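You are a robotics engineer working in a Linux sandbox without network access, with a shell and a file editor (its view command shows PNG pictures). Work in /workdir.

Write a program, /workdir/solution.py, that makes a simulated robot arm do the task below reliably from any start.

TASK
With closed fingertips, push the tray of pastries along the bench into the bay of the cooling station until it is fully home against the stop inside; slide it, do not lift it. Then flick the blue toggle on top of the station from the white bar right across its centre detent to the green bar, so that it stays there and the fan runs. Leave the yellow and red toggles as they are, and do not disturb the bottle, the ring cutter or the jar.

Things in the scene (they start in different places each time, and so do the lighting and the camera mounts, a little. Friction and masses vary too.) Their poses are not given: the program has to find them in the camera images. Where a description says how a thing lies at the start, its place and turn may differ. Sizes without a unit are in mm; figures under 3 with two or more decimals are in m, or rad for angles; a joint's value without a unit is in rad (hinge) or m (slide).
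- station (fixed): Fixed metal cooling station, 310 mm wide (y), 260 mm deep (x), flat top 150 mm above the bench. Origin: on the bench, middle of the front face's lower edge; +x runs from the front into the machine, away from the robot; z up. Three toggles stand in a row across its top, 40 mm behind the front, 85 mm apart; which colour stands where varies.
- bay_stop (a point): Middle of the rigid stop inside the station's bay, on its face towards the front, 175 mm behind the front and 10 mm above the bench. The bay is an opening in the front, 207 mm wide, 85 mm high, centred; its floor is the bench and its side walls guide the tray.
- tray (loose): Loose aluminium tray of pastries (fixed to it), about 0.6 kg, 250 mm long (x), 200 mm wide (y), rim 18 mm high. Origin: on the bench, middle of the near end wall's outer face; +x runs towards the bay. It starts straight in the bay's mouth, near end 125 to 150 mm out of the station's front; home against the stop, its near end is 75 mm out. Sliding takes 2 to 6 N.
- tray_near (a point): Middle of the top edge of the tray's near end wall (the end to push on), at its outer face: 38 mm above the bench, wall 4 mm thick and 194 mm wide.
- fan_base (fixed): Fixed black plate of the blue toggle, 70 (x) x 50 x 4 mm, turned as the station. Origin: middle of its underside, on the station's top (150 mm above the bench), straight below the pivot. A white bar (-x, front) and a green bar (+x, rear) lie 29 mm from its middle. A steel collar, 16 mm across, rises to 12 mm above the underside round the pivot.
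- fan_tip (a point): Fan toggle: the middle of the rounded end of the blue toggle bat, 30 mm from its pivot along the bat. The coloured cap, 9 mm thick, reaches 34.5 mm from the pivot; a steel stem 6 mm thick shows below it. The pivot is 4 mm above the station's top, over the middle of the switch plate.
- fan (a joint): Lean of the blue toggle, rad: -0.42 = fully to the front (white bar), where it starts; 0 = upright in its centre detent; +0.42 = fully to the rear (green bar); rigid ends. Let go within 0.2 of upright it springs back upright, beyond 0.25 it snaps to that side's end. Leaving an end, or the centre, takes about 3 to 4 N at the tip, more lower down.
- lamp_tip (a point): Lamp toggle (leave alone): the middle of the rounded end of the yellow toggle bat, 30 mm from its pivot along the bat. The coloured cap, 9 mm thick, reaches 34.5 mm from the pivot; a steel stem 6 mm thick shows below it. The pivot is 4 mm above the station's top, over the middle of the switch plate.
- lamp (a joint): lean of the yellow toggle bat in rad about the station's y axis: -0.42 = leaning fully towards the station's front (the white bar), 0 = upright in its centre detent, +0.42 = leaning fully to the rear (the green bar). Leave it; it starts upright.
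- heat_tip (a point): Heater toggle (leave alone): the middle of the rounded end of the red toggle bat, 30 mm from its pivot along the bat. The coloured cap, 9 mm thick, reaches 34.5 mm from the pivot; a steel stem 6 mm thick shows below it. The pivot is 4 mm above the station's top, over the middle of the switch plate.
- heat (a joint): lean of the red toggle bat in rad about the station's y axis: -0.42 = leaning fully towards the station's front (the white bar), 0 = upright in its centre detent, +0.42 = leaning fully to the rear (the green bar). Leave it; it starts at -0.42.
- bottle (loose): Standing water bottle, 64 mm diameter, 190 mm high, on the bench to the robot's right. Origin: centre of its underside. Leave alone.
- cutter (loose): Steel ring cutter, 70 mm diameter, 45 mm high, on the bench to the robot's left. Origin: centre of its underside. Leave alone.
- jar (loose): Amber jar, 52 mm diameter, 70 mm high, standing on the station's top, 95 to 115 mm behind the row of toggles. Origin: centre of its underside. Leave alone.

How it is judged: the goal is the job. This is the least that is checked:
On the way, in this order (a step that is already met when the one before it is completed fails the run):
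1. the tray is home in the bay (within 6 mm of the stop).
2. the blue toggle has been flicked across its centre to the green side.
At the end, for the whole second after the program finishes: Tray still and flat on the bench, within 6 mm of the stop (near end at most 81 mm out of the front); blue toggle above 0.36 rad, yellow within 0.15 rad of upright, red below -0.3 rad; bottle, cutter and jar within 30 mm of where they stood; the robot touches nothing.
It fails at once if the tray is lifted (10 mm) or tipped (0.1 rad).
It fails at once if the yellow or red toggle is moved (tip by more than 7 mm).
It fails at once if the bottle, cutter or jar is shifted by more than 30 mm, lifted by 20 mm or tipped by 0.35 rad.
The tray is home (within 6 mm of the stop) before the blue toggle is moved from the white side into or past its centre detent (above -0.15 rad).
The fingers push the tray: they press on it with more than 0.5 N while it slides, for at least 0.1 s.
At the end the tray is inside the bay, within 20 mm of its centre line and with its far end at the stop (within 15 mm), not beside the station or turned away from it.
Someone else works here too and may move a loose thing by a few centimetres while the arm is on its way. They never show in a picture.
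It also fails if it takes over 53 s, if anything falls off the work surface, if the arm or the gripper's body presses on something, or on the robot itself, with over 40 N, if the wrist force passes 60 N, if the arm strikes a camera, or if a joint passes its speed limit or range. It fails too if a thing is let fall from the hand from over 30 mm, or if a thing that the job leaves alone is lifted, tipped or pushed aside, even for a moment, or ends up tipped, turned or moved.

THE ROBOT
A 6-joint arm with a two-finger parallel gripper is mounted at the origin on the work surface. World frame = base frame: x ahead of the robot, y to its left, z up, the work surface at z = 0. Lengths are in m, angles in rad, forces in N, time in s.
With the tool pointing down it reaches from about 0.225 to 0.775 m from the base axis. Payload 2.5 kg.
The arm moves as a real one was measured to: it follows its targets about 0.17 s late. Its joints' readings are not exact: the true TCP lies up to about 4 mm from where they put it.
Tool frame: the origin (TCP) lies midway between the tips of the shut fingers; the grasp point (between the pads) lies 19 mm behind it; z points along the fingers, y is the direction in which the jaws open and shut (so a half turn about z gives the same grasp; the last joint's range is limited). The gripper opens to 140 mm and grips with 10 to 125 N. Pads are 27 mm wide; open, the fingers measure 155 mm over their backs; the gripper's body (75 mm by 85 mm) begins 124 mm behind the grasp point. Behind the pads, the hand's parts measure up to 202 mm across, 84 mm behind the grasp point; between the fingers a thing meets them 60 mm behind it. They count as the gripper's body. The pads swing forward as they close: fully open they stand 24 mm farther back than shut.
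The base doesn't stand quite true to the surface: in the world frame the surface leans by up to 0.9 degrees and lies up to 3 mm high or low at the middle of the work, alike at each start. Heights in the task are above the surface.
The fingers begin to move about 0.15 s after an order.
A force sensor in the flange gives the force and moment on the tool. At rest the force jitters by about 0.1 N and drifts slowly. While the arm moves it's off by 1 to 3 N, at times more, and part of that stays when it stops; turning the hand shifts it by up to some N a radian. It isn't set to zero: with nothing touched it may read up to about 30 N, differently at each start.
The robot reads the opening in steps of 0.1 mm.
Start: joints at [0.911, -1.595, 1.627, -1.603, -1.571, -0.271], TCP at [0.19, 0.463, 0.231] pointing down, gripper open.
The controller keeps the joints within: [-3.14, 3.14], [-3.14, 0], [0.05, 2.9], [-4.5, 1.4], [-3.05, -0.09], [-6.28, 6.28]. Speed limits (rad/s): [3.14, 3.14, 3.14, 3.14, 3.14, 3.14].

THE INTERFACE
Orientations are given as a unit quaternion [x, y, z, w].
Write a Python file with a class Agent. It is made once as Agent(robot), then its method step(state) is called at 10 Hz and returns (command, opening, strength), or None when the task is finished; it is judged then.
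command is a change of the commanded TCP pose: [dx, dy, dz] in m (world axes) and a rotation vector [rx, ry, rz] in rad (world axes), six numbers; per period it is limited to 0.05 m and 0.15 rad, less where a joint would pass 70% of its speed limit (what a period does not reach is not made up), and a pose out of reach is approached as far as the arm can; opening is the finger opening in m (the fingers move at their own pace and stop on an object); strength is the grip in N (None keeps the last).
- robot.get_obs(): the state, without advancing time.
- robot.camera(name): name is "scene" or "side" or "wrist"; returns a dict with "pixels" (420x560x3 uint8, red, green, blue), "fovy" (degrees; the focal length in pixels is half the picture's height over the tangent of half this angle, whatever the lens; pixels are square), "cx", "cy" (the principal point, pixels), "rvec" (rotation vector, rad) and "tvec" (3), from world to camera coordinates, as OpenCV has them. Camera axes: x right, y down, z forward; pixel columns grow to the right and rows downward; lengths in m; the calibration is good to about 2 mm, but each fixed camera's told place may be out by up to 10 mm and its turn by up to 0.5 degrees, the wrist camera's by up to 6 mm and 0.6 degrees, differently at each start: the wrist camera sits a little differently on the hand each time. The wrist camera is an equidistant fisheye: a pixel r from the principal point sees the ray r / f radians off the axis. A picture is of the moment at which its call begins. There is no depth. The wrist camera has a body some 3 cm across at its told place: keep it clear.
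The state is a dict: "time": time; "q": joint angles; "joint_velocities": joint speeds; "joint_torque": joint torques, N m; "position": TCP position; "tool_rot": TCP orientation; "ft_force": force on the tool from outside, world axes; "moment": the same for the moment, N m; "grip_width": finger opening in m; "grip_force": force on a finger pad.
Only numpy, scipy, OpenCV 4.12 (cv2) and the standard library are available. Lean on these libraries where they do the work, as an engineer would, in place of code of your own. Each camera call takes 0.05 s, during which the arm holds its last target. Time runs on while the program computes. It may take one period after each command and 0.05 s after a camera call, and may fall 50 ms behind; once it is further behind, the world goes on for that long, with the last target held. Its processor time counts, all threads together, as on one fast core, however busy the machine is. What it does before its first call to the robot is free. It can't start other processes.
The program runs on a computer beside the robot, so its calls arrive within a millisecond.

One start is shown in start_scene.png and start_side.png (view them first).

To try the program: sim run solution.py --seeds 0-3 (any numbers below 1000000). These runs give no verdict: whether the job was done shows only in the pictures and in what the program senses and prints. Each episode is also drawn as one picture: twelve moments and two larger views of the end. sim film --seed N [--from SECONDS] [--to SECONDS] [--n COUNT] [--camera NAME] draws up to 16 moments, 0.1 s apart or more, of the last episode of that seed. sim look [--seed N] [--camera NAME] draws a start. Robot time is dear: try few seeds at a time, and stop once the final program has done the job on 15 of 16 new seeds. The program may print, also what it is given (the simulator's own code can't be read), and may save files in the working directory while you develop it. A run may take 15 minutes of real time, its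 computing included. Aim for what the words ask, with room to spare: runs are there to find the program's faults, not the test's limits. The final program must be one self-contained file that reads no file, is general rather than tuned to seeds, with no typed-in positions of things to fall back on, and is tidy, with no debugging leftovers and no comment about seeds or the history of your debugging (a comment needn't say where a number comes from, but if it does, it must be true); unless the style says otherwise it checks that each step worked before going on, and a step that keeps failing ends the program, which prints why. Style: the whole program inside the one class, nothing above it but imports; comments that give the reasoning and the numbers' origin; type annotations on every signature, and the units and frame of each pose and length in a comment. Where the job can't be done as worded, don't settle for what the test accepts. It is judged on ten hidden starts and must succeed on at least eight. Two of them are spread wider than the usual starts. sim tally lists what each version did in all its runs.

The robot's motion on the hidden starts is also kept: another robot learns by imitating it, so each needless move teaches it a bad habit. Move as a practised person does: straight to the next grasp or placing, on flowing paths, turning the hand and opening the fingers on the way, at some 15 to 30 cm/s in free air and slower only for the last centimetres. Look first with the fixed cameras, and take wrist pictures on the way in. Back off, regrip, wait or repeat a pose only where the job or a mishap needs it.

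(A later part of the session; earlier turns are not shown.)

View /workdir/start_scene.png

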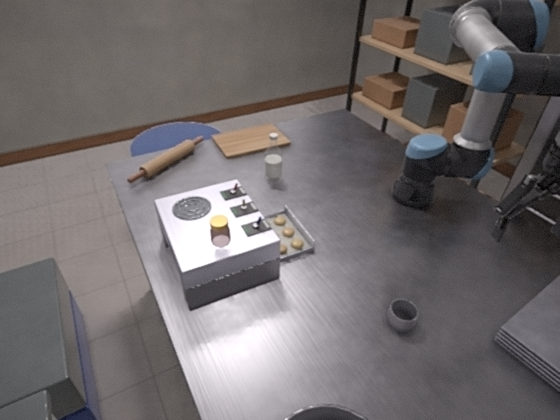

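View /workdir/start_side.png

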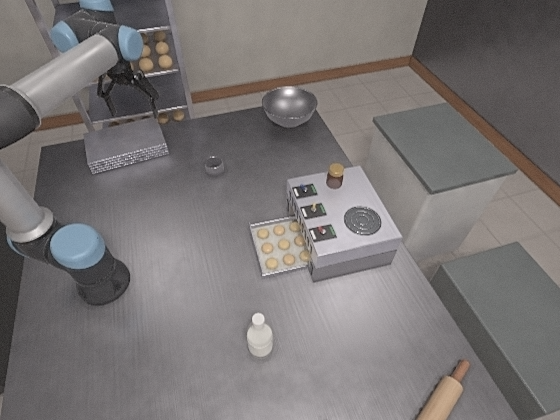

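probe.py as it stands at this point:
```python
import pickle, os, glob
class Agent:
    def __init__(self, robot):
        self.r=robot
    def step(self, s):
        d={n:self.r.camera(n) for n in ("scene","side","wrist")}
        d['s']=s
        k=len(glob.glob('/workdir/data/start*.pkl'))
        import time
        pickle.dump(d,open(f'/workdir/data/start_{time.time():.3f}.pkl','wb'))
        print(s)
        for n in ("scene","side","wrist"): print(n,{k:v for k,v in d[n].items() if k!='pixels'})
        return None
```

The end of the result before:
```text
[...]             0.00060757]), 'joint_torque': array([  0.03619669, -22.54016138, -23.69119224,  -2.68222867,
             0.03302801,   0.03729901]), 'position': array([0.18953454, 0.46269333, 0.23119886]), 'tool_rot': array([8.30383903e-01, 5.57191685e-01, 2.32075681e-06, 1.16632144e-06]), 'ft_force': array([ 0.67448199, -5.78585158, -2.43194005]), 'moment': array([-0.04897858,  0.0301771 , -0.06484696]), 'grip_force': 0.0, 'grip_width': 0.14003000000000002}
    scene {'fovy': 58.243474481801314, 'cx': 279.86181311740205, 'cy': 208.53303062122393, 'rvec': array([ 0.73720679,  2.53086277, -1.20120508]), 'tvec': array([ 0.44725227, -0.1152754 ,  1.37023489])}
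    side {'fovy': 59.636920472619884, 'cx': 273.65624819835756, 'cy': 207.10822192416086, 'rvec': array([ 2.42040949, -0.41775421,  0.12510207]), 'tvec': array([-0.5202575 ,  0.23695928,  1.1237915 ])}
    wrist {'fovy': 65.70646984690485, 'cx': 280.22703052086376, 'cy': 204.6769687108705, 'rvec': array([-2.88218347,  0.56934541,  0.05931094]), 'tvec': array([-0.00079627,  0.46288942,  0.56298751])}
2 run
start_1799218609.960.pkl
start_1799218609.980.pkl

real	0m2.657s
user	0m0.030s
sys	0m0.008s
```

```bash
cd /workdir; sed -i '/print/d' probe.py; sim run probe.py --seeds 2-19 | tail -3; cd data; i=0; for f in $(ls start_*|sort); do mv $f s$i.pkl; i=$((i+1)); done; cd ..; cat > v.py <<'E'
import pickle,cv2,numpy as np
from scipy.spatial.transform import Rotation as R
D=[pickle.load(open(f'data/s{i}.pkl','rb')) for i in range(20)]
for n in ('scene','side','wrist'):
    c=D[0][n];Rm=R.from_rotvec(c['rvec']).as_matrix();p=-Rm.T@c['tvec'];print(n,p,Rm)
Rt=R.from_quat(D[0]['s']['tool_rot']).as_matrix()
print(Rt, Rt.T@(p-D[0]['s']['position']), Rt.T@Rm.T)
for n,(x,y) in (('side',(190,110)),('scene',(140,150))):
    t=[cv2.resize(d[n]['pixels'][y:y+200,x:x+230,::-1],None,fx=1.7,fy=1.7,interpolation=cv2.INTER_CUBIC) for d in D]
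    cv2.imwrite(f'm_{n}.png',np.vstack([np.hstack(t[5*i:5*i+5]) for i in range(4)]))
E
python v.py
```

View /workdir/m_side.png

View /workdir/m_scene.png

```text
seed 19: ran (1.45 s)
  peaks (forces smoothed over 0.04 s; joint_speed as a share of its limit): {'wrist_N': 0.04, 'joint_speed': 0.0}
18 run
scene [0.98623366 0.73461679 0.81622963] [[-0.85283407  0.52210869  0.00874992]
 [ 0.32696713  0.54699674 -0.77064068]
 [-0.40714437 -0.6543677  -0.63720984]]
side [ 0.33399648 -0.69345804  0.9934833 ] [[ 0.95321523 -0.3022815   0.00257464]
 [-0.2292305  -0.72835584 -0.64571755]
 [ 0.19706372  0.61491761 -0.76357201]]
wrist [0.21704415 0.52570818 0.45578741] [[ 9.24883142e-01 -3.80251447e-01 -1.03666132e-04]
 [-3.72108285e-01 -9.05132632e-01  2.05597525e-01]
 [-7.82725878e-02 -1.90115110e-01 -9.78636627e-01]]
[[ 3.79063747e-01  9.25370561e-01  5.15396741e-06]
 [ 9.25370561e-01 -3.79063747e-01  6.49223701e-07]
 [ 2.55445470e-06  4.52323254e-06 -1.00000000e+00]] [ 0.06874056  0.00157095 -0.22458837] [[-1.28382547e-03 -9.78635328e-01 -2.05599726e-01]
 [ 9.99999170e-01 -1.23415492e-03 -3.69829276e-04]
 [ 1.08186081e-04 -2.05600030e-01  9.78636100e-01]]
```

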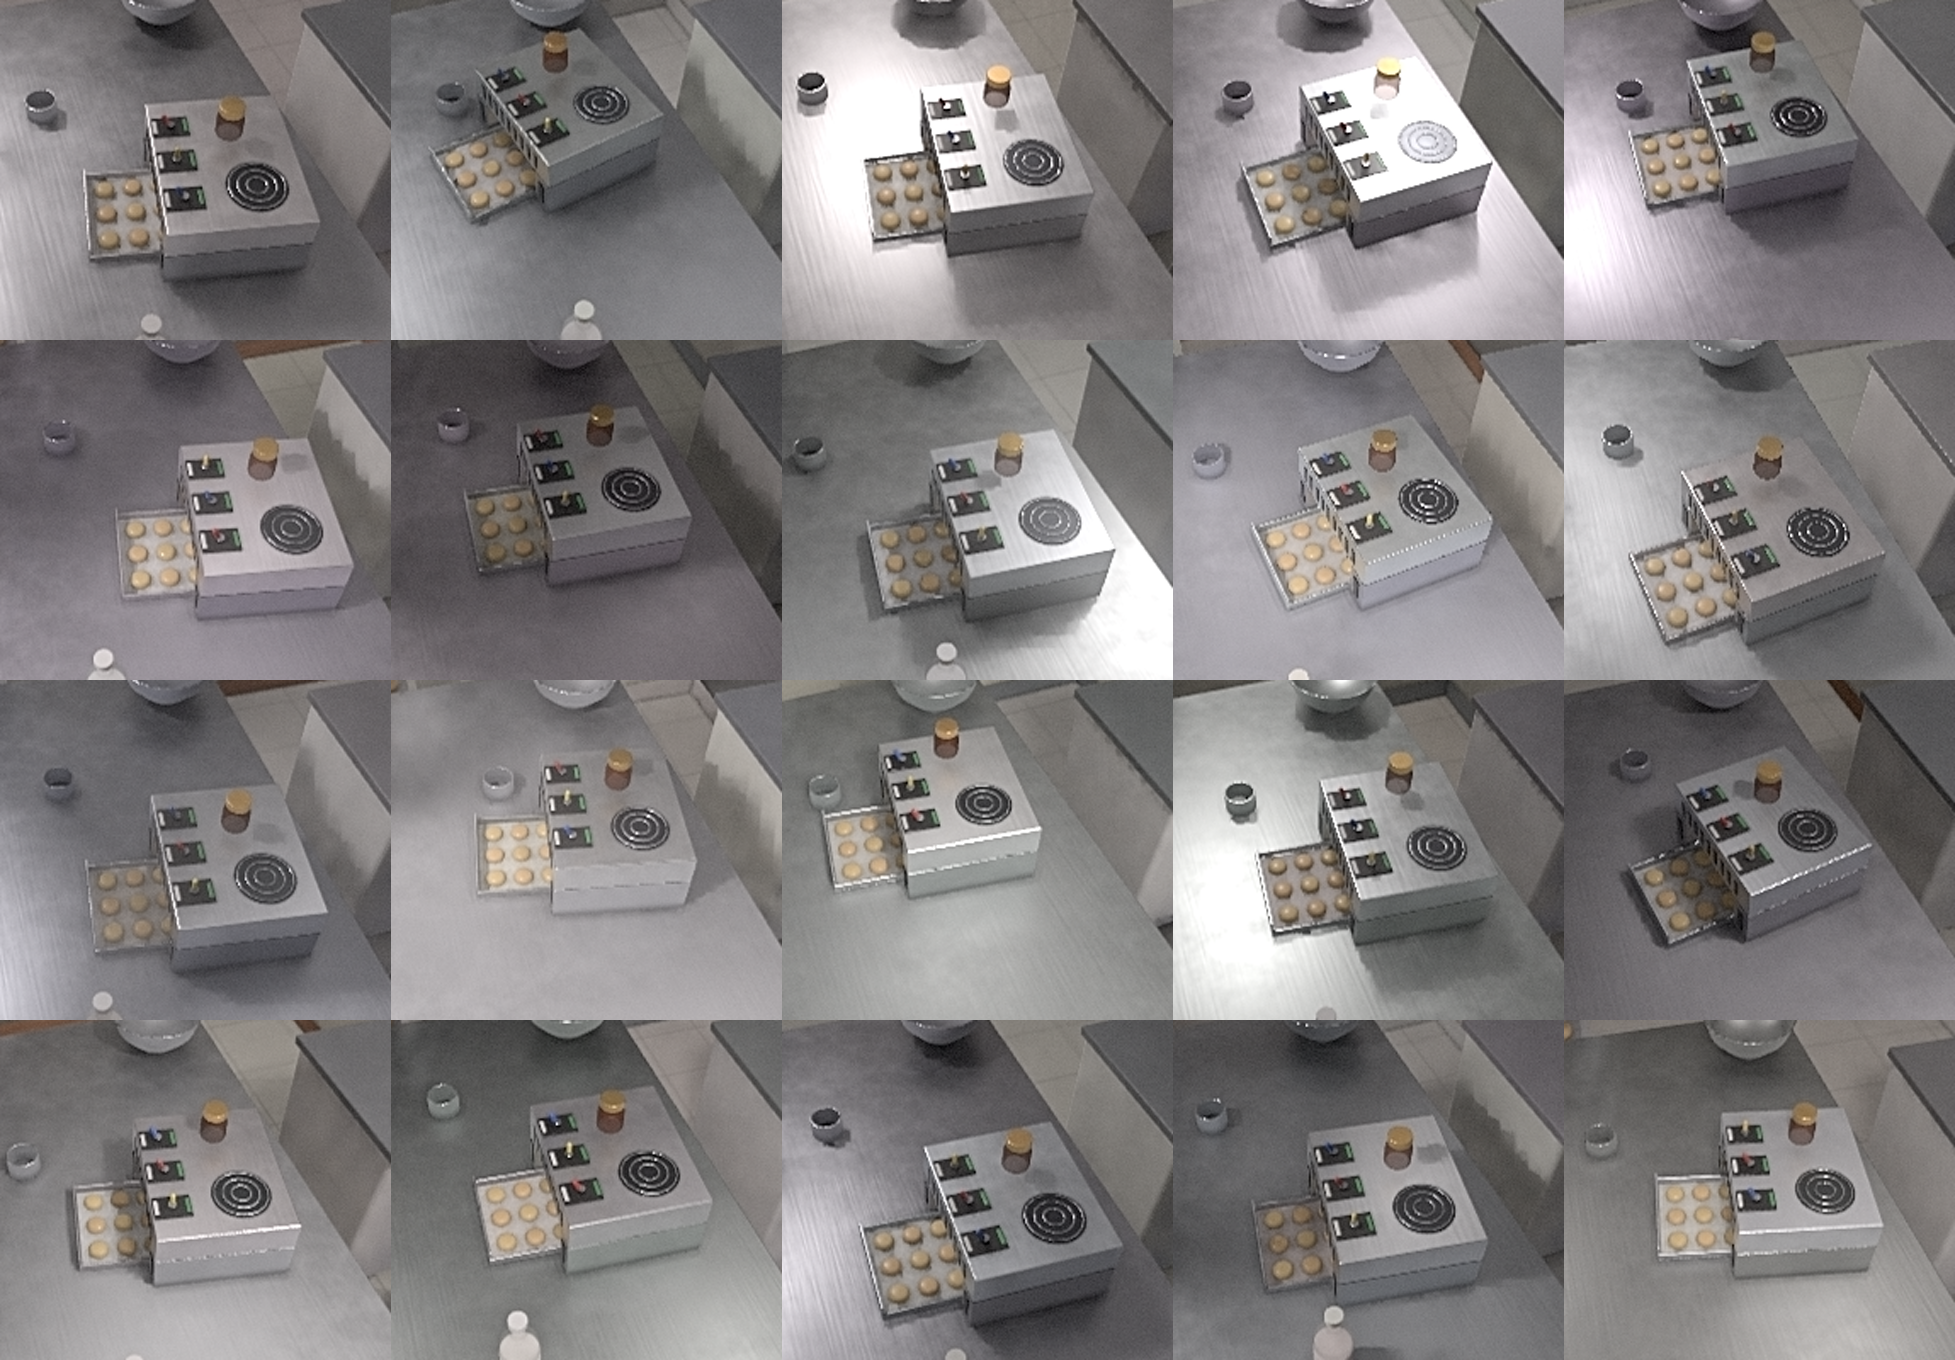

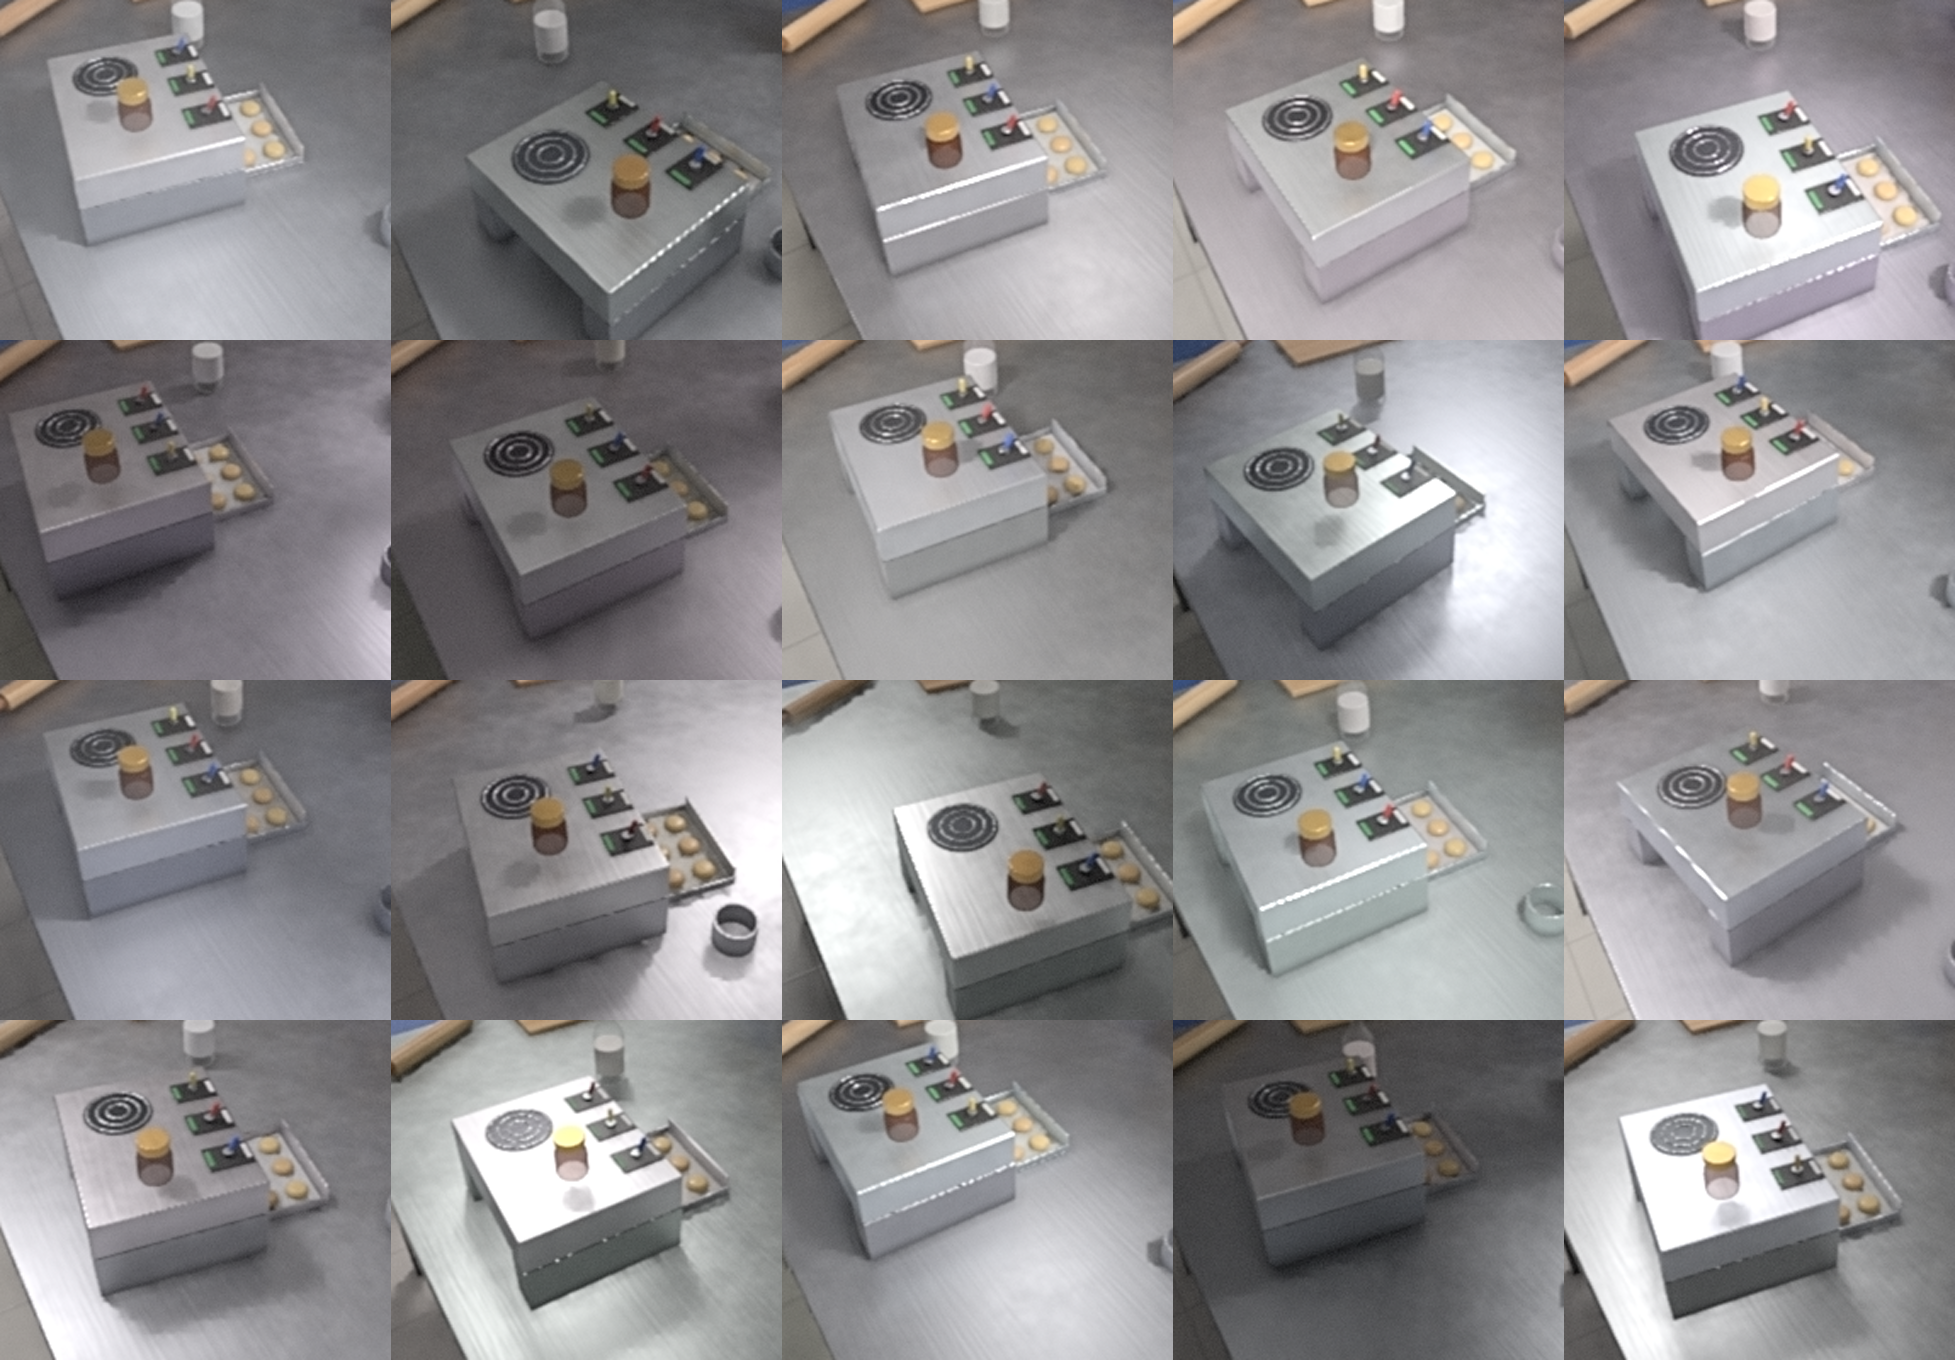

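```bash
cd /workdir; cat > lib.py <<'E'
import pickle,cv2,numpy as np,time
from scipy.spatial.transform import Rotation as R
def project(c,P,fish=False):
    Rm=R.from_rotvec(c['rvec']).as_matrix()
    X=P@Rm.T+c['tvec']; f=210/np.tan(np.radians(c['fovy'])/2)
    if fish:
        r=np.hypot(X[...,0],X[...,1]); s=np.arctan2(r,X[...,2])/np.maximum(r,1e-9)
    else: s=1/X[...,2]
    return np.stack([c['cx']+f*s*X[...,0],c['cy']+f*s*X[...,1]],-1)
def rect(c,pose,xr,yr,z,res,fish=False):
    x,y=np.meshgrid(np.arange(*xr,res),np.arange(*yr,res))
    cs,sn=np.cos(pose[2]),np.sin(pose[2])
    P=np.stack([pose[0]+cs*x-sn*y,pose[1]+sn*x+cs*y,np.full_like(x,z)],-1)
    return cv2.remap(c['pixels'],project(c,P,fish).astype(np.float32),None,cv2.INTER_LINEAR)
def tmpl(res,m=0.016):
    x,y=np.meshgrid(np.arange(-0.04+res/2,0.05,res),np.arange(-0.13+res/2,0.13,res))
    t=np.ones_like(x)
    for k in (-1,0,1):
        yy=np.abs(y-k*.085)
        t[(np.abs(x)<.035)&(yy<.025)]=0
        t[(np.abs(x+.029)<.004)&(yy<.018)]=1
        t[np.hypot(x,yy)<.007]=.6
    return t.astype(np.float32)
def find(c):
    res=.004;T=tmpl(.001);T=cv2.resize(T[:, :88],None,fx=.25,fy=.25,interpolation=cv2.INTER_AREA)
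    best=[]
    top=np.log(cv2.cvtColor(rect(c,(0,0,0),(.2,.95),(-.5,.5),.154,res),cv2.COLOR_RGB2GRAY).astype(np.float32)+10)
    ctr=((top.shape[1]-1)/2,(top.shape[0]-1)/2)
    for a in np.arange(-.9,.9,.04):
        M=cv2.getRotationMatrix2D(ctr,np.degrees(a),1)
        im=cv2.warpAffine(top,M,top.shape[::-1],borderMode=cv2.BORDER_REPLICATE)
        s=cv2.matchTemplate(im,T,cv2.TM_CCOEFF_NORMED)
        _,v,_,l=cv2.minMaxLoc(s)
        p=cv2.invertAffineTransform(M)@[l[0]+9.5,l[1]+32,1]
        best.append((v,.2+p[0]*res,-.5+p[1]*res,a))
    best.sort(reverse=True)
    b=best[0]
    sec=max([q[0] for q in best if np.hypot(q[1]-b[1],q[2]-b[2])>.03]+[0])
    return b,sec
E
cat > v2.py <<'E'
from lib import *
D=[pickle.load(open(f'data/s{i}.pkl','rb')) for i in range(20)]
out=[]
for i,d in enumerate(D):
    t=time.process_time()
    r=[find(d[n]) for n in ('scene','side')]
    print(i,*[np.round([*a,b],3) for a,b in r],time.process_time()-t)
    out.append([rect(d[n],a[0][1:],(-.06,.24),(-.17,.17),.154,.001) for n,a in zip(('scene','side'),r)])
out=np.array(out)
cv2.imwrite('m.png',np.vstack([np.hstack(list(out[:5,0])+[out[:,0].mean(0)]),np.hstack(list(out[:5,1])+[out[:,1].mean(0)])])[...,::-1])
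E
python v2.py
```

View /workdir/m.png

```text
0 [ 0.849  0.606 -0.026 -0.18   0.429] [ 0.855  0.614 -0.025 -0.22   0.398] 0.16174668199999997
1 [0.81  0.597 0.163 0.18  0.446] [0.796 0.589 0.141 0.18  0.39 ] 0.06064285699999994
2 [ 0.81   0.635  0.032 -0.14   0.482] [ 0.847  0.643  0.02  -0.18   0.358] 0.06056026800000014
3 [0.728 0.629 0.053 0.02  0.416] [0.741 0.625 0.045 0.02  0.402] 0.060008295999999905
4 [ 0.869  0.639  0.14  -0.06   0.439] [ 0.831  0.635  0.149 -0.06   0.466] 0.06401661999999986
5 [ 0.797  0.654 -0.039 -0.14   0.496] [ 0.88   0.652 -0.043 -0.18   0.433] 0.058947446999999986
6 [ 0.86  0.61  0.07 -0.06  0.47] [ 0.85   0.607  0.074 -0.06   0.371] 0.053171220999999935
7 [ 0.769  0.6   -0.027 -0.1    0.436] [ 0.85   0.604 -0.027 -0.1    0.471] 0.05117768899999997
8 [0.774 0.632 0.018 0.1   0.461] [0.858 0.622 0.005 0.1   0.432] 0.05169625999999994
9 [ 0.803  0.596 -0.041  0.14   0.404] [ 0.865  0.591 -0.051  0.1    0.402] 0.051542200000000093
10 [ 0.818  0.63  -0.032 -0.14   0.486] [ 0.881  0.627 -0.028 -0.14   0.408] 0.052769060000000145
11 [ 0.822  0.618  0.085 -0.18   0.455] [ 0.819  0.621  0.097 -0.18   0.395] 0.051701540000000046
12 [ 0.835  0.585  0.164 -0.14   0.408] [ 0.842  0.571  0.165 -0.1    0.48 ] 0.05220610000000003
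13 [ 0.843  0.637  0.026 -0.1    0.465] [ 0.865  0.637  0.022 -0.1    0.381] 0.052841959999999855
14 [0.718 0.613 0.038 0.14  0.382] [0.839 0.607 0.018 0.18  0.409] 0.05414460099999996
15 [ 0.78   0.614  0.041 -0.18   0.501] [ 0.831  0.612  0.03  -0.18   0.436] 0.05282858200000007
16 [ 0.765  0.621  0.049 -0.06   0.429] [ 0.814  0.615  0.022 -0.06   0.385] 0.052797881000000046
17 [ 0.795  0.622 -0.075 -0.06   0.443] [ 0.859  0.609 -0.082 -0.06   0.413] 0.05294094100000013
18 [ 0.724  0.608 -0.021 -0.14   0.391] [ 0.878  0.602 -0.025 -0.18   0.514] 0.05332990099999968
19 [ 0.84   0.622  0.06  -0.18   0.456] [ 0.869  0.629  0.055 -0.18   0.435] 0.05293898000000041
[ WARN:0@1.475] global loadsave.cpp:1063 imwrite_ Unsupported depth image for selected encoder is fallbacked to CV_8U.
```

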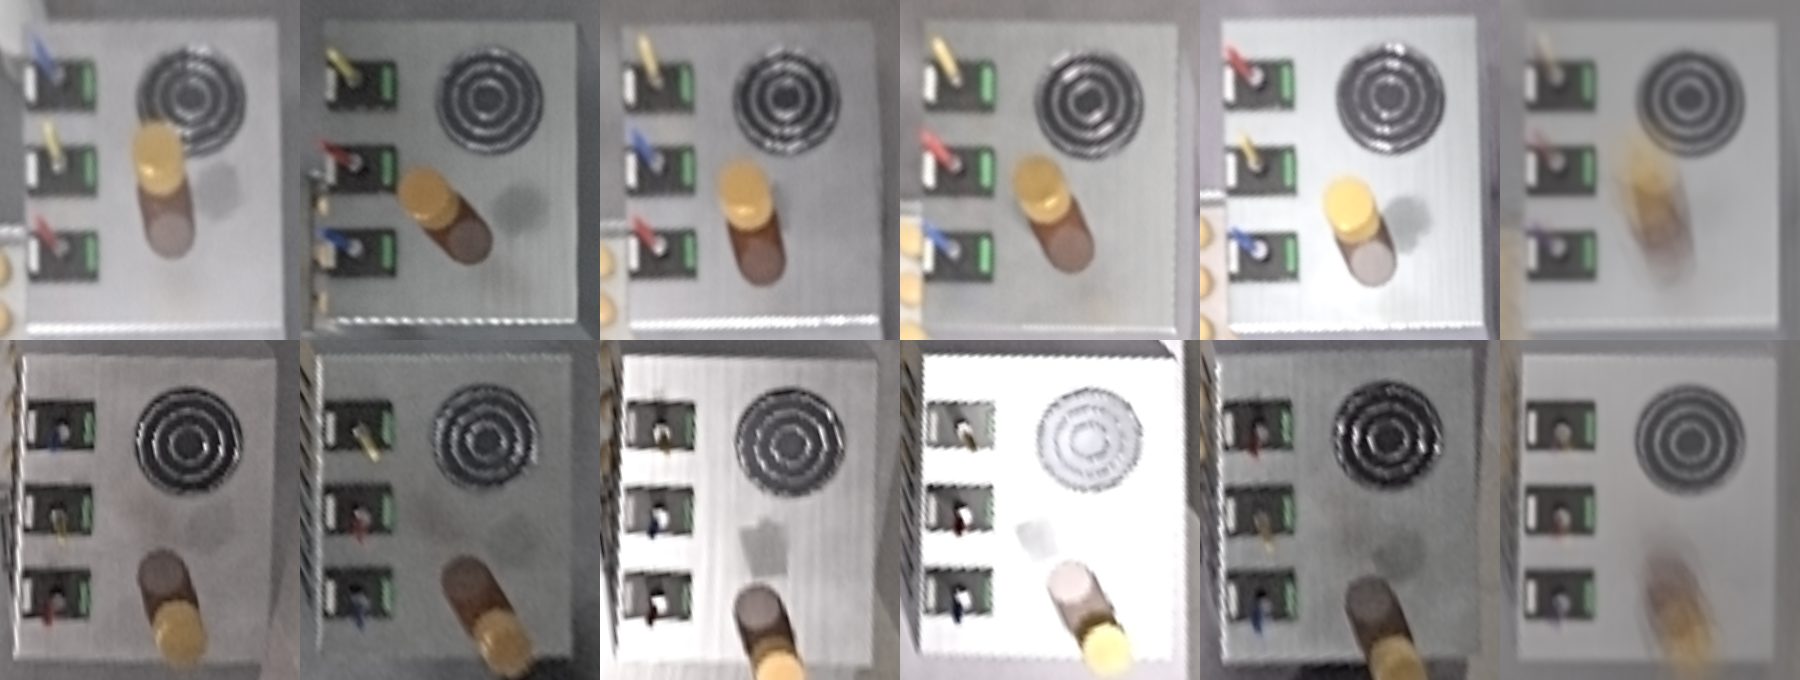

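```bash
cd /workdir; { cat lib.py; cat <<'E'
class Agent:
    def __init__(s,r):
        s.r=r; s.g=s.run(); s.log=[]; s.pics=[]
    def step(s,st):
        s.st=st
        c=next(s.g,None)
        s.log.append((st,s.p.copy()))
        if c is None:
            pickle.dump((s.log,s.pics,s.pose),open('/workdir/data/ex.pkl','wb')); return None
        return c,0.0,40
    def to(s,p,r=None):
        r=s.R if r is None else r
        c=np.r_[p-s.p,(r*s.R.inv()).as_rotvec()]; s.p=p.copy(); s.R=r; return c
    def pic(s,n='wrist'): s.pics.append((n,s.r.get_obs(),s.r.camera(n)))
    def bez(s,pts,T,r1=None,every=0):
        from scipy.interpolate import BPoly
        B=BPoly(np.array([s.p]+pts)[:,None,:],[0,1]); r0=s.R; r1=r1 or r0; rv=(r1*r0.inv()).as_rotvec(); n=int(T*10)
        for i in range(1,n+1):
            u=i/n; u=u*u*(3-2*u)
            if every and i%every==0: s.pic()
            yield s.to(B(u),R.from_rotvec(rv*min(1,u/.7))*r0)
    def run(s):
        s.p=s.st['position'].copy(); s.R=R.from_quat(s.st['tool_rot'])
        s.pic('scene');s.pic('side');s.pic()
        pose=np.mean([find(c[2])[0][1:] for c in s.pics[:2]],0); s.pose=pose
        Z=R.from_euler('z',pose[2]); W=lambda x,y,z: Z.apply([x-.04,y,z])+[pose[0],pose[1],0]
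        r1=Z*R.from_euler('y',-.21)*R.from_matrix([[0,1,0],[1,0,0],[0,0,-1]])
        yield from s.bez([W(-.19,.1,.26),W(-.19,0,.24),W(-.19,0,.02)],3.2,r1,3)
        for i in range(4): yield s.to(s.p)
        f0=s.st['ft_force'].copy(); ex=Z.apply([1,0,0]); x=-.19
        while x<-.06:
            x+=.006 if x<-.105 else .001
            if -(s.st['ft_force']-f0)@ex>14: break
            yield s.to(W(x,0,.02))
        for i in range(4): yield s.to(s.p)
        s.pic();s.pic('side')
        yield from s.bez([W(x-.015,0,.02),W(x-.015,0,.2),W(-.01,-.085,.18)],2,None,3)
        for i in range(4): yield s.to(s.p)
        s.pic();s.pic('side')
E
} > ex.py; sim run ex.py --seeds 0; cat > v3.py <<'E'
from lib import *
log,pics,pose=pickle.load(open('data/ex.pkl','rb'))
Z=R.from_euler('z',pose[2]);L=lambda p:Z.inv().apply(p-[pose[0],pose[1],0])+[.04,0,0]
for st,p in log: print(round(st['time'],2),np.round(L(st['position'])*1e3,1),np.round(L(p)*1e3,1),np.round(Z.inv().apply(st['ft_force']-log[0][0]['ft_force']),1),round(st['grip_width'],4))
w=[p[2]['pixels'] for p in pics if p[0]=='wrist'][1:]
w=w[:20]+[w[0]*0]*(20-len(w))
cv2.imwrite('m.png',np.vstack([np.hstack(w[4*i:4*i+4]) for i in range(5)])[...,::-1])
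E
python v3.py
```

View /workdir/m.png

```text
seed 0: ran (13.02 s, 0.07 s of it while the program computed)
  peaks (forces smoothed over 0.04 s; joint_speed as a share of its limit): {'wrist_N': 43.15, 'joint_speed': 0.28}
seed 0 drawn, picture: /workdir/pics/film_21_0.png
1 run
0.0 [-469.2  395.1  231.2] [-466.8  392.6  231.4] [0. 0. 0.] 0.14
0.33 [-468.9  394.9  231.2] [-459.9  385.3  232.2] [-0.4  0.1  0.3] 0.14
0.42 [-467.2  393.1  231.4] [-449.   373.6  233.2] [-1.1  0.5 -0.2] 0.1301
0.57 [-460.9  386.4  232. ] [-434.7  358.2  234.6] [-1.6  1.8 -1.9] 0.0926
0.68 [-453.1  378.2  232.8] [-417.7  339.5  236.2] [-2.3  1.3 -0.4] 0.0677
0.78 [-441.   365.5  234. ] [-398.8  318.3  237.8] [-2.5  1.   0.2] 0.0427
0.93 [-421.6  344.4  235.9] [-378.5  295.2  239.3] [-1.   0.9 -1.2] 0.0052
1.02 [-406.7  328.   237.2] [-357.7  270.7  240.5] [ 0.8  2.3 -0.4] 0.0
1.12 [-388.2  307.5  238.7] [-336.8  245.5  241.3] [-1.   1.4 -0.2] 0.0
1.27 [-362.8  277.9  240.4] [-316.5  220.1  241.5] [-1.6  0.8  0.3] 0.0
1.38 [-345.8  257.7  241. ] [-297.1  195.   240.8] [-1.3  1.9 -1.6] 0.0
1.48 [-326.6  234.3  241.4] [-279.2  170.6  239.1] [-1.2  0.8 -0.2] 0.0
1.62 [-302.2  202.7  240.9] [-262.8  147.3  236.2] [-1.   1.8  0.9] 0.0
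1.73 [-287.2  182.8  239.8] [-248.3  125.5  231.9] [-0.8  1.8 -0.7] 0.0
1.82 [-271.3  160.8  237.5] [-235.6  105.3  226.2] [-0.5  0.7  0.4] 0.0
1.98 [-252.3  132.4  232.9] [-224.9   86.9  218.9] [-0.7  0.3  0.1] 0.0
2.08 [-241.5  115.6  228.7] [-216.    70.5  209.9] [-1.2  0.4 -0.2] 0.0
2.17 [-230.7   97.8  222.4] [-208.8   56.   199.4] [-1.8  0.3 -0. ] 0.0
2.33 [-218.6   75.9  212.2] [-203.1   43.6  187.2] [-0.9  0.7  0.3] 0.0
2.42 [-212.2   63.6  204.1] [-198.8   33.   173.5] [-1.2  0.5 -0.1] 0.0
2.52 [-206.2   51.1  193.3] [-195.7   24.3  158.6] [-1.7 -0.3  0.5] 0.0
2.67 [-200.2   36.6  177.1] [-193.5   17.3  142.7] [-1.2  0.9  0. ] 0.0
2.77 [-197.1   29.   165.5] [-192.    11.8  126. ] [-1.   0.7 -0.9] 0.0
2.88 [-194.5   21.7  151. ] [-191.1    7.7  109.1] [-0.6 -0.2 -0.2] 0.0
3.02 [-192.3   13.8  130.6] [-190.5    4.7   92.2] [-0.8 -0.6  0.9] 0.0
3.12 [-191.2    9.9  117.1] [-190.2    2.6   75.9] [-1.  -0.1 -0.4] 0.0
3.23 [-190.4    6.6  101.3] [-190.1    1.3   60.8] [-0.9 -1.   0.9] 0.0
3.38 [-190.1    3.4   80.6] [-190.     0.6   47.3] [-1.5 -0.8 -0. ] 0.0
3.48 [-189.8    2.1   68.2] [-190.     0.2   36. ] [-1.4  0.4  0.1] 0.0
3.58 [-189.7    1.1   55. ] [-190.     0.    27.3] [-1.2 -0.3 -0.6] 0.0
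3.73 [-189.9    0.4   39.6] [-190.     0.    21.9] [-1.9 -0.4 -0.4] 0.0
3.83 [-1.899e+02  1.000e-01  3.200e+01] [-190.    0.   20.] [-0.8 -0.3 -0.1] 0.0
3.92 [-1.90e+02  1.00e-01  2.58e+01] [-190.    0.   20.] [-1.8  0.3 -0.7] 0.0
4.03 [-190.     0.    22.1] [-190.    0.   20.] [-1.6  0.7 -0.2] 0.0
4.12 [-190.1    0.    20.6] [-190.    0.   20.] [-1.2  0.1 -0.1] 0.0
4.22 [-190.    -0.    20.2] [-190.    0.   20.] [-0.9  0.3 -0. ] 0.0
4.33 [-190.     0.    20.1] [-184.    0.   20.] [-1.2  0.4 -0.5] 0.0
4.42 [-189.5    0.    20. ] [-178.    0.   20.] [-1.8  0.5 -0.2] 0.0
4.53 [-186.1    0.    20.1] [-172.   -0.   20.] [-1.6  0.4  0. ] 0.0
4.62 [-181.    -0.    20.1] [-166.   -0.   20.] [-1.8 -0.5 -0.4] 0.0
4.72 [-175.3   -0.    20.1] [-160.   -0.   20.] [-1.5  0.2 -0.4] 0.0
4.83 [-169.4   -0.    20.1] [-154.    0.   20.] [-1.7  0.  -1. ] 0.0
4.92 [-163.4   -0.    20.1] [-148.    0.   20.] [-1.5  0.3 -0.6] 0.0
5.03 [-157.4   -0.    20.1] [-142.   -0.   20.] [-1.8 -0.1 -0.7] 0.0
5.12 [-151.4   -0.    20.1] [-136.   -0.   20.] [-2.7 -0.5 -0.9] 0.0
5.22 [-145.5   -0.    20.1] [-130.    0.   20.] [-1.1 -0.3 -0.1] 0.0
5.33 [-139.4   -0.    20.1] [-124.    0.   20.] [-1.6  0.3 -1.7] 0.0
5.42 [-133.4   -0.    20.1] [-118.    0.   20.] [-1.8 -0.4 -0.6] 0.0
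5.53 [-127.6   -0.    20. ] [-112.    0.   20.] [-4.2 -0.7  0.6] -0.0
5.62 [-121.6   -0.    20. ] [-106.   -0.   20.] [-3.7  0.4  0.3] -0.0
5.72 [-115.6    0.    20. ] [-100.   -0.   20.] [-2.1 -0.5  1.4] -0.0
5.83 [-109.5   -0.    20. ] [-99.   0.  20.] [-3.3 -0.1  0.8] -0.0
5.92 [-103.9   -0.    20. ] [-98.   0.  20.] [-2.  -0.2  1.4] -0.0
6.03 [-100.7   -0.    20. ] [-97.   0.  20.] [-3.1  0.5  1.4] -0.0
6.12 [-99.  -0.  20.] [-96.  -0.  20.] [-3.4  0.4  0.8] -0.0
6.22 [-97.7   0.   20. ] [-95.  -0.  20.] [-3.3 -0.3  0.8] -0.0
6.33 [-96.7   0.   20. ] [-94.  -0.  20.] [-3.3 -0.1  1.4] -0.0
6.42 [-95.6   0.   20. ] [-93.   0.  20.] [-3.5  0.   0.9] -0.0
6.53 [-94.6   0.   20. ] [-92.   0.  20.] [-3.5 -0.1  1.2] -0.0
6.62 [-93.6   0.   20. ] [-91.   0.  20.] [-3.9  0.1  1.7] -0.0
6.72 [-92.6   0.   20. ] [-90.  -0.  20.] [-3.   0.4  1.6] -0.0
6.83 [-91.6   0.   20. ] [-89.   0.  20.] [-3.5  0.4  1.4] -0.0
6.92 [-90.6   0.   20. ] [-88.   0.  20.] [-4.   0.8  1.4] -0.0
7.03 [-89.6   0.   20. ] [-87.   0.  20.] [-3.6  0.1  0.9] -0.0
7.12 [-88.6   0.   20. ] [-86.  -0.  20.] [-4.   0.   1.7] -0.0
7.22 [-87.6   0.   20. ] [-85.  -0.  20.] [-3.6  0.5  1.5] -0.0
7.33 [-86.6   0.   20. ] [-84.   0.  20.] [-2.9  0.3  1.1] -0.0
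7.42 [-85.6   0.   20. ] [-83.  -0.  20.] [-3.5  0.   0.8] -0.0
7.53 [-84.6   0.   20. ] [-82.   0.  20.] [-2.8  0.2  1.2] -0.0
7.62 [-83.6   0.   20. ] [-81.  -0.  20.] [-3.   0.5  0.4] -0.0
7.72 [-82.6   0.   20. ] [-80.  -0.  20.] [-3.2  0.4  1. ] -0.0
7.83 [-81.6   0.   20. ] [-79.   0.  20.] [-3.   0.5  1. ] -0.0
7.92 [-80.6   0.   20. ] [-78.   0.  20.] [-2.9  0.6  1.5] -0.0
8.03 [-79.6   0.   20. ] [-77.   0.  20.] [-3.   0.1  1.4] -0.0
8.12 [-78.6   0.   20. ] [-76.   0.  20.] [-3.2  0.5  1.6] -0.0
8.22 [-77.6   0.   20. ] [-75.  -0.  20.] [-3.2  0.   2. ] -0.0
8.32 [-76.7   0.1  20. ] [-74.   0.  20.] [-7.8  0.4  6.5] -0.0
8.43 [-76.1   0.2  19.9] [-74.   0.  20.] [-17.2   1.   15.3] -0.0001
8.53 [-75.6   0.2  19.9] [-74.   0.  20.] [-27.4   0.9  25. ] -0.0001
8.62 [-75.4   0.2  19.9] [-74.   0.  20.] [-30.9   0.5  28.4] -0.0001
8.72 [-75.4   0.2  19.9] [-74.   0.  20.] [-32.1   0.7  29.4] -0.0001
8.82 [-75.3   0.2  19.9] [-74.3  -0.   20. ] [-32.7   0.5  29.7] -0.0001
9.03 [-75.3   0.2  19.9] [-75.1  -0.   20.4] [-32.2   0.5  29.3] -0.0001
9.12 [-75.5   0.2  19.9] [-76.4  -0.   21.9] [-28.7   0.8  25.3] -0.0001
9.28 [-76.1   0.2  20.1] [-77.8  -0.1  25.4] [-15.4   0.8   8.7] -0.0001
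9.38 [-76.8   0.2  20.9] [-79.3  -0.3  31.7] [-3.3  0.4 -2.8] -0.0
9.47 [-77.3  -0.   24. ] [-80.5  -0.9  41.4] [-0.5 -0.4 -0.9] -0.0
9.62 [-78.9  -0.3  30.5] [-81.1  -1.9  54.4] [-0.4  0.3 -0.8] -0.0
9.72 [-79.9  -0.7  37.4] [-80.8  -3.7  70.3] [-1.1 -0.3 -2.1] -0.0
9.82 [-80.5  -1.5  48.2] [-79.3  -6.5  88.4] [-0.5  0.3 -1.4] -0.0
9.97 [-80.4  -3.4  66.3] [-76.5 -10.6 107.5] [-2.6 -0.1 -1.6] -0.0
10.07 [-79.5  -5.5  80.1] [-72.1 -16.1 126.2] [-1.7  1.2 -1.5] -0.0
10.18 [-77.2  -8.8  97.2] [-66.2 -23.1 143.4] [-1.5  0.4 -1.3] -0.0
10.32 [-72.5 -14.9 120.7] [-58.8 -31.5 157.8] [-1.4  0.7 -0.7] -0.0
10.43 [-68.3 -20.1 134.7] [-50.3 -41.  168.8] [-1.   0.8 -0.6] -0.0
10.53 [-61.9 -27.3 149.1] [-41.1 -51.1 176.2] [-1.8 -0.2 -0.1] -0.0
10.68 [-52.2 -38.4 164.9] [-31.9 -61.1 180.2] [-1.5  0.3  0.2] -0.0
10.78 [-45.1 -46.3 171.9] [-23.4 -70.4 181.5] [-2.4 -0.2  0.2] -0.0
10.88 [-36.7 -55.5 177.1] [-16.4 -78.1 181.2] [-1.9 -0.  -0.4] -0.0
11.03 [-25.9 -67.5 180.6] [-11.7 -83.2 180.4] [-1.3 -0.1 -0.1] -0.0
11.12 [-20.  -73.9 181.1] [-10. -85. 180.] [-1.8 -0.4 -0.4] -0.0
11.22 [-14.9 -79.6 180.7] [-10. -85. 180.] [-1.1  0.1 -0.5] -0.0
11.32 [-11.9 -83.  180.3] [-10. -85. 180.] [-2.1 -0.4 -0.9] -0.0
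11.43 [-10.6 -84.4 180. ] [-10. -85. 180.] [-1.3  0.  -0.9] -0.0
11.53 [-10.2 -84.8 180. ] [-10. -85. 180.] [-1.6  0.3 -0.8] -0.0
11.62 [-10.1 -84.9 180. ] [-10. -85. 180.] [-1.9  0.5 -0.3] -0.0
```

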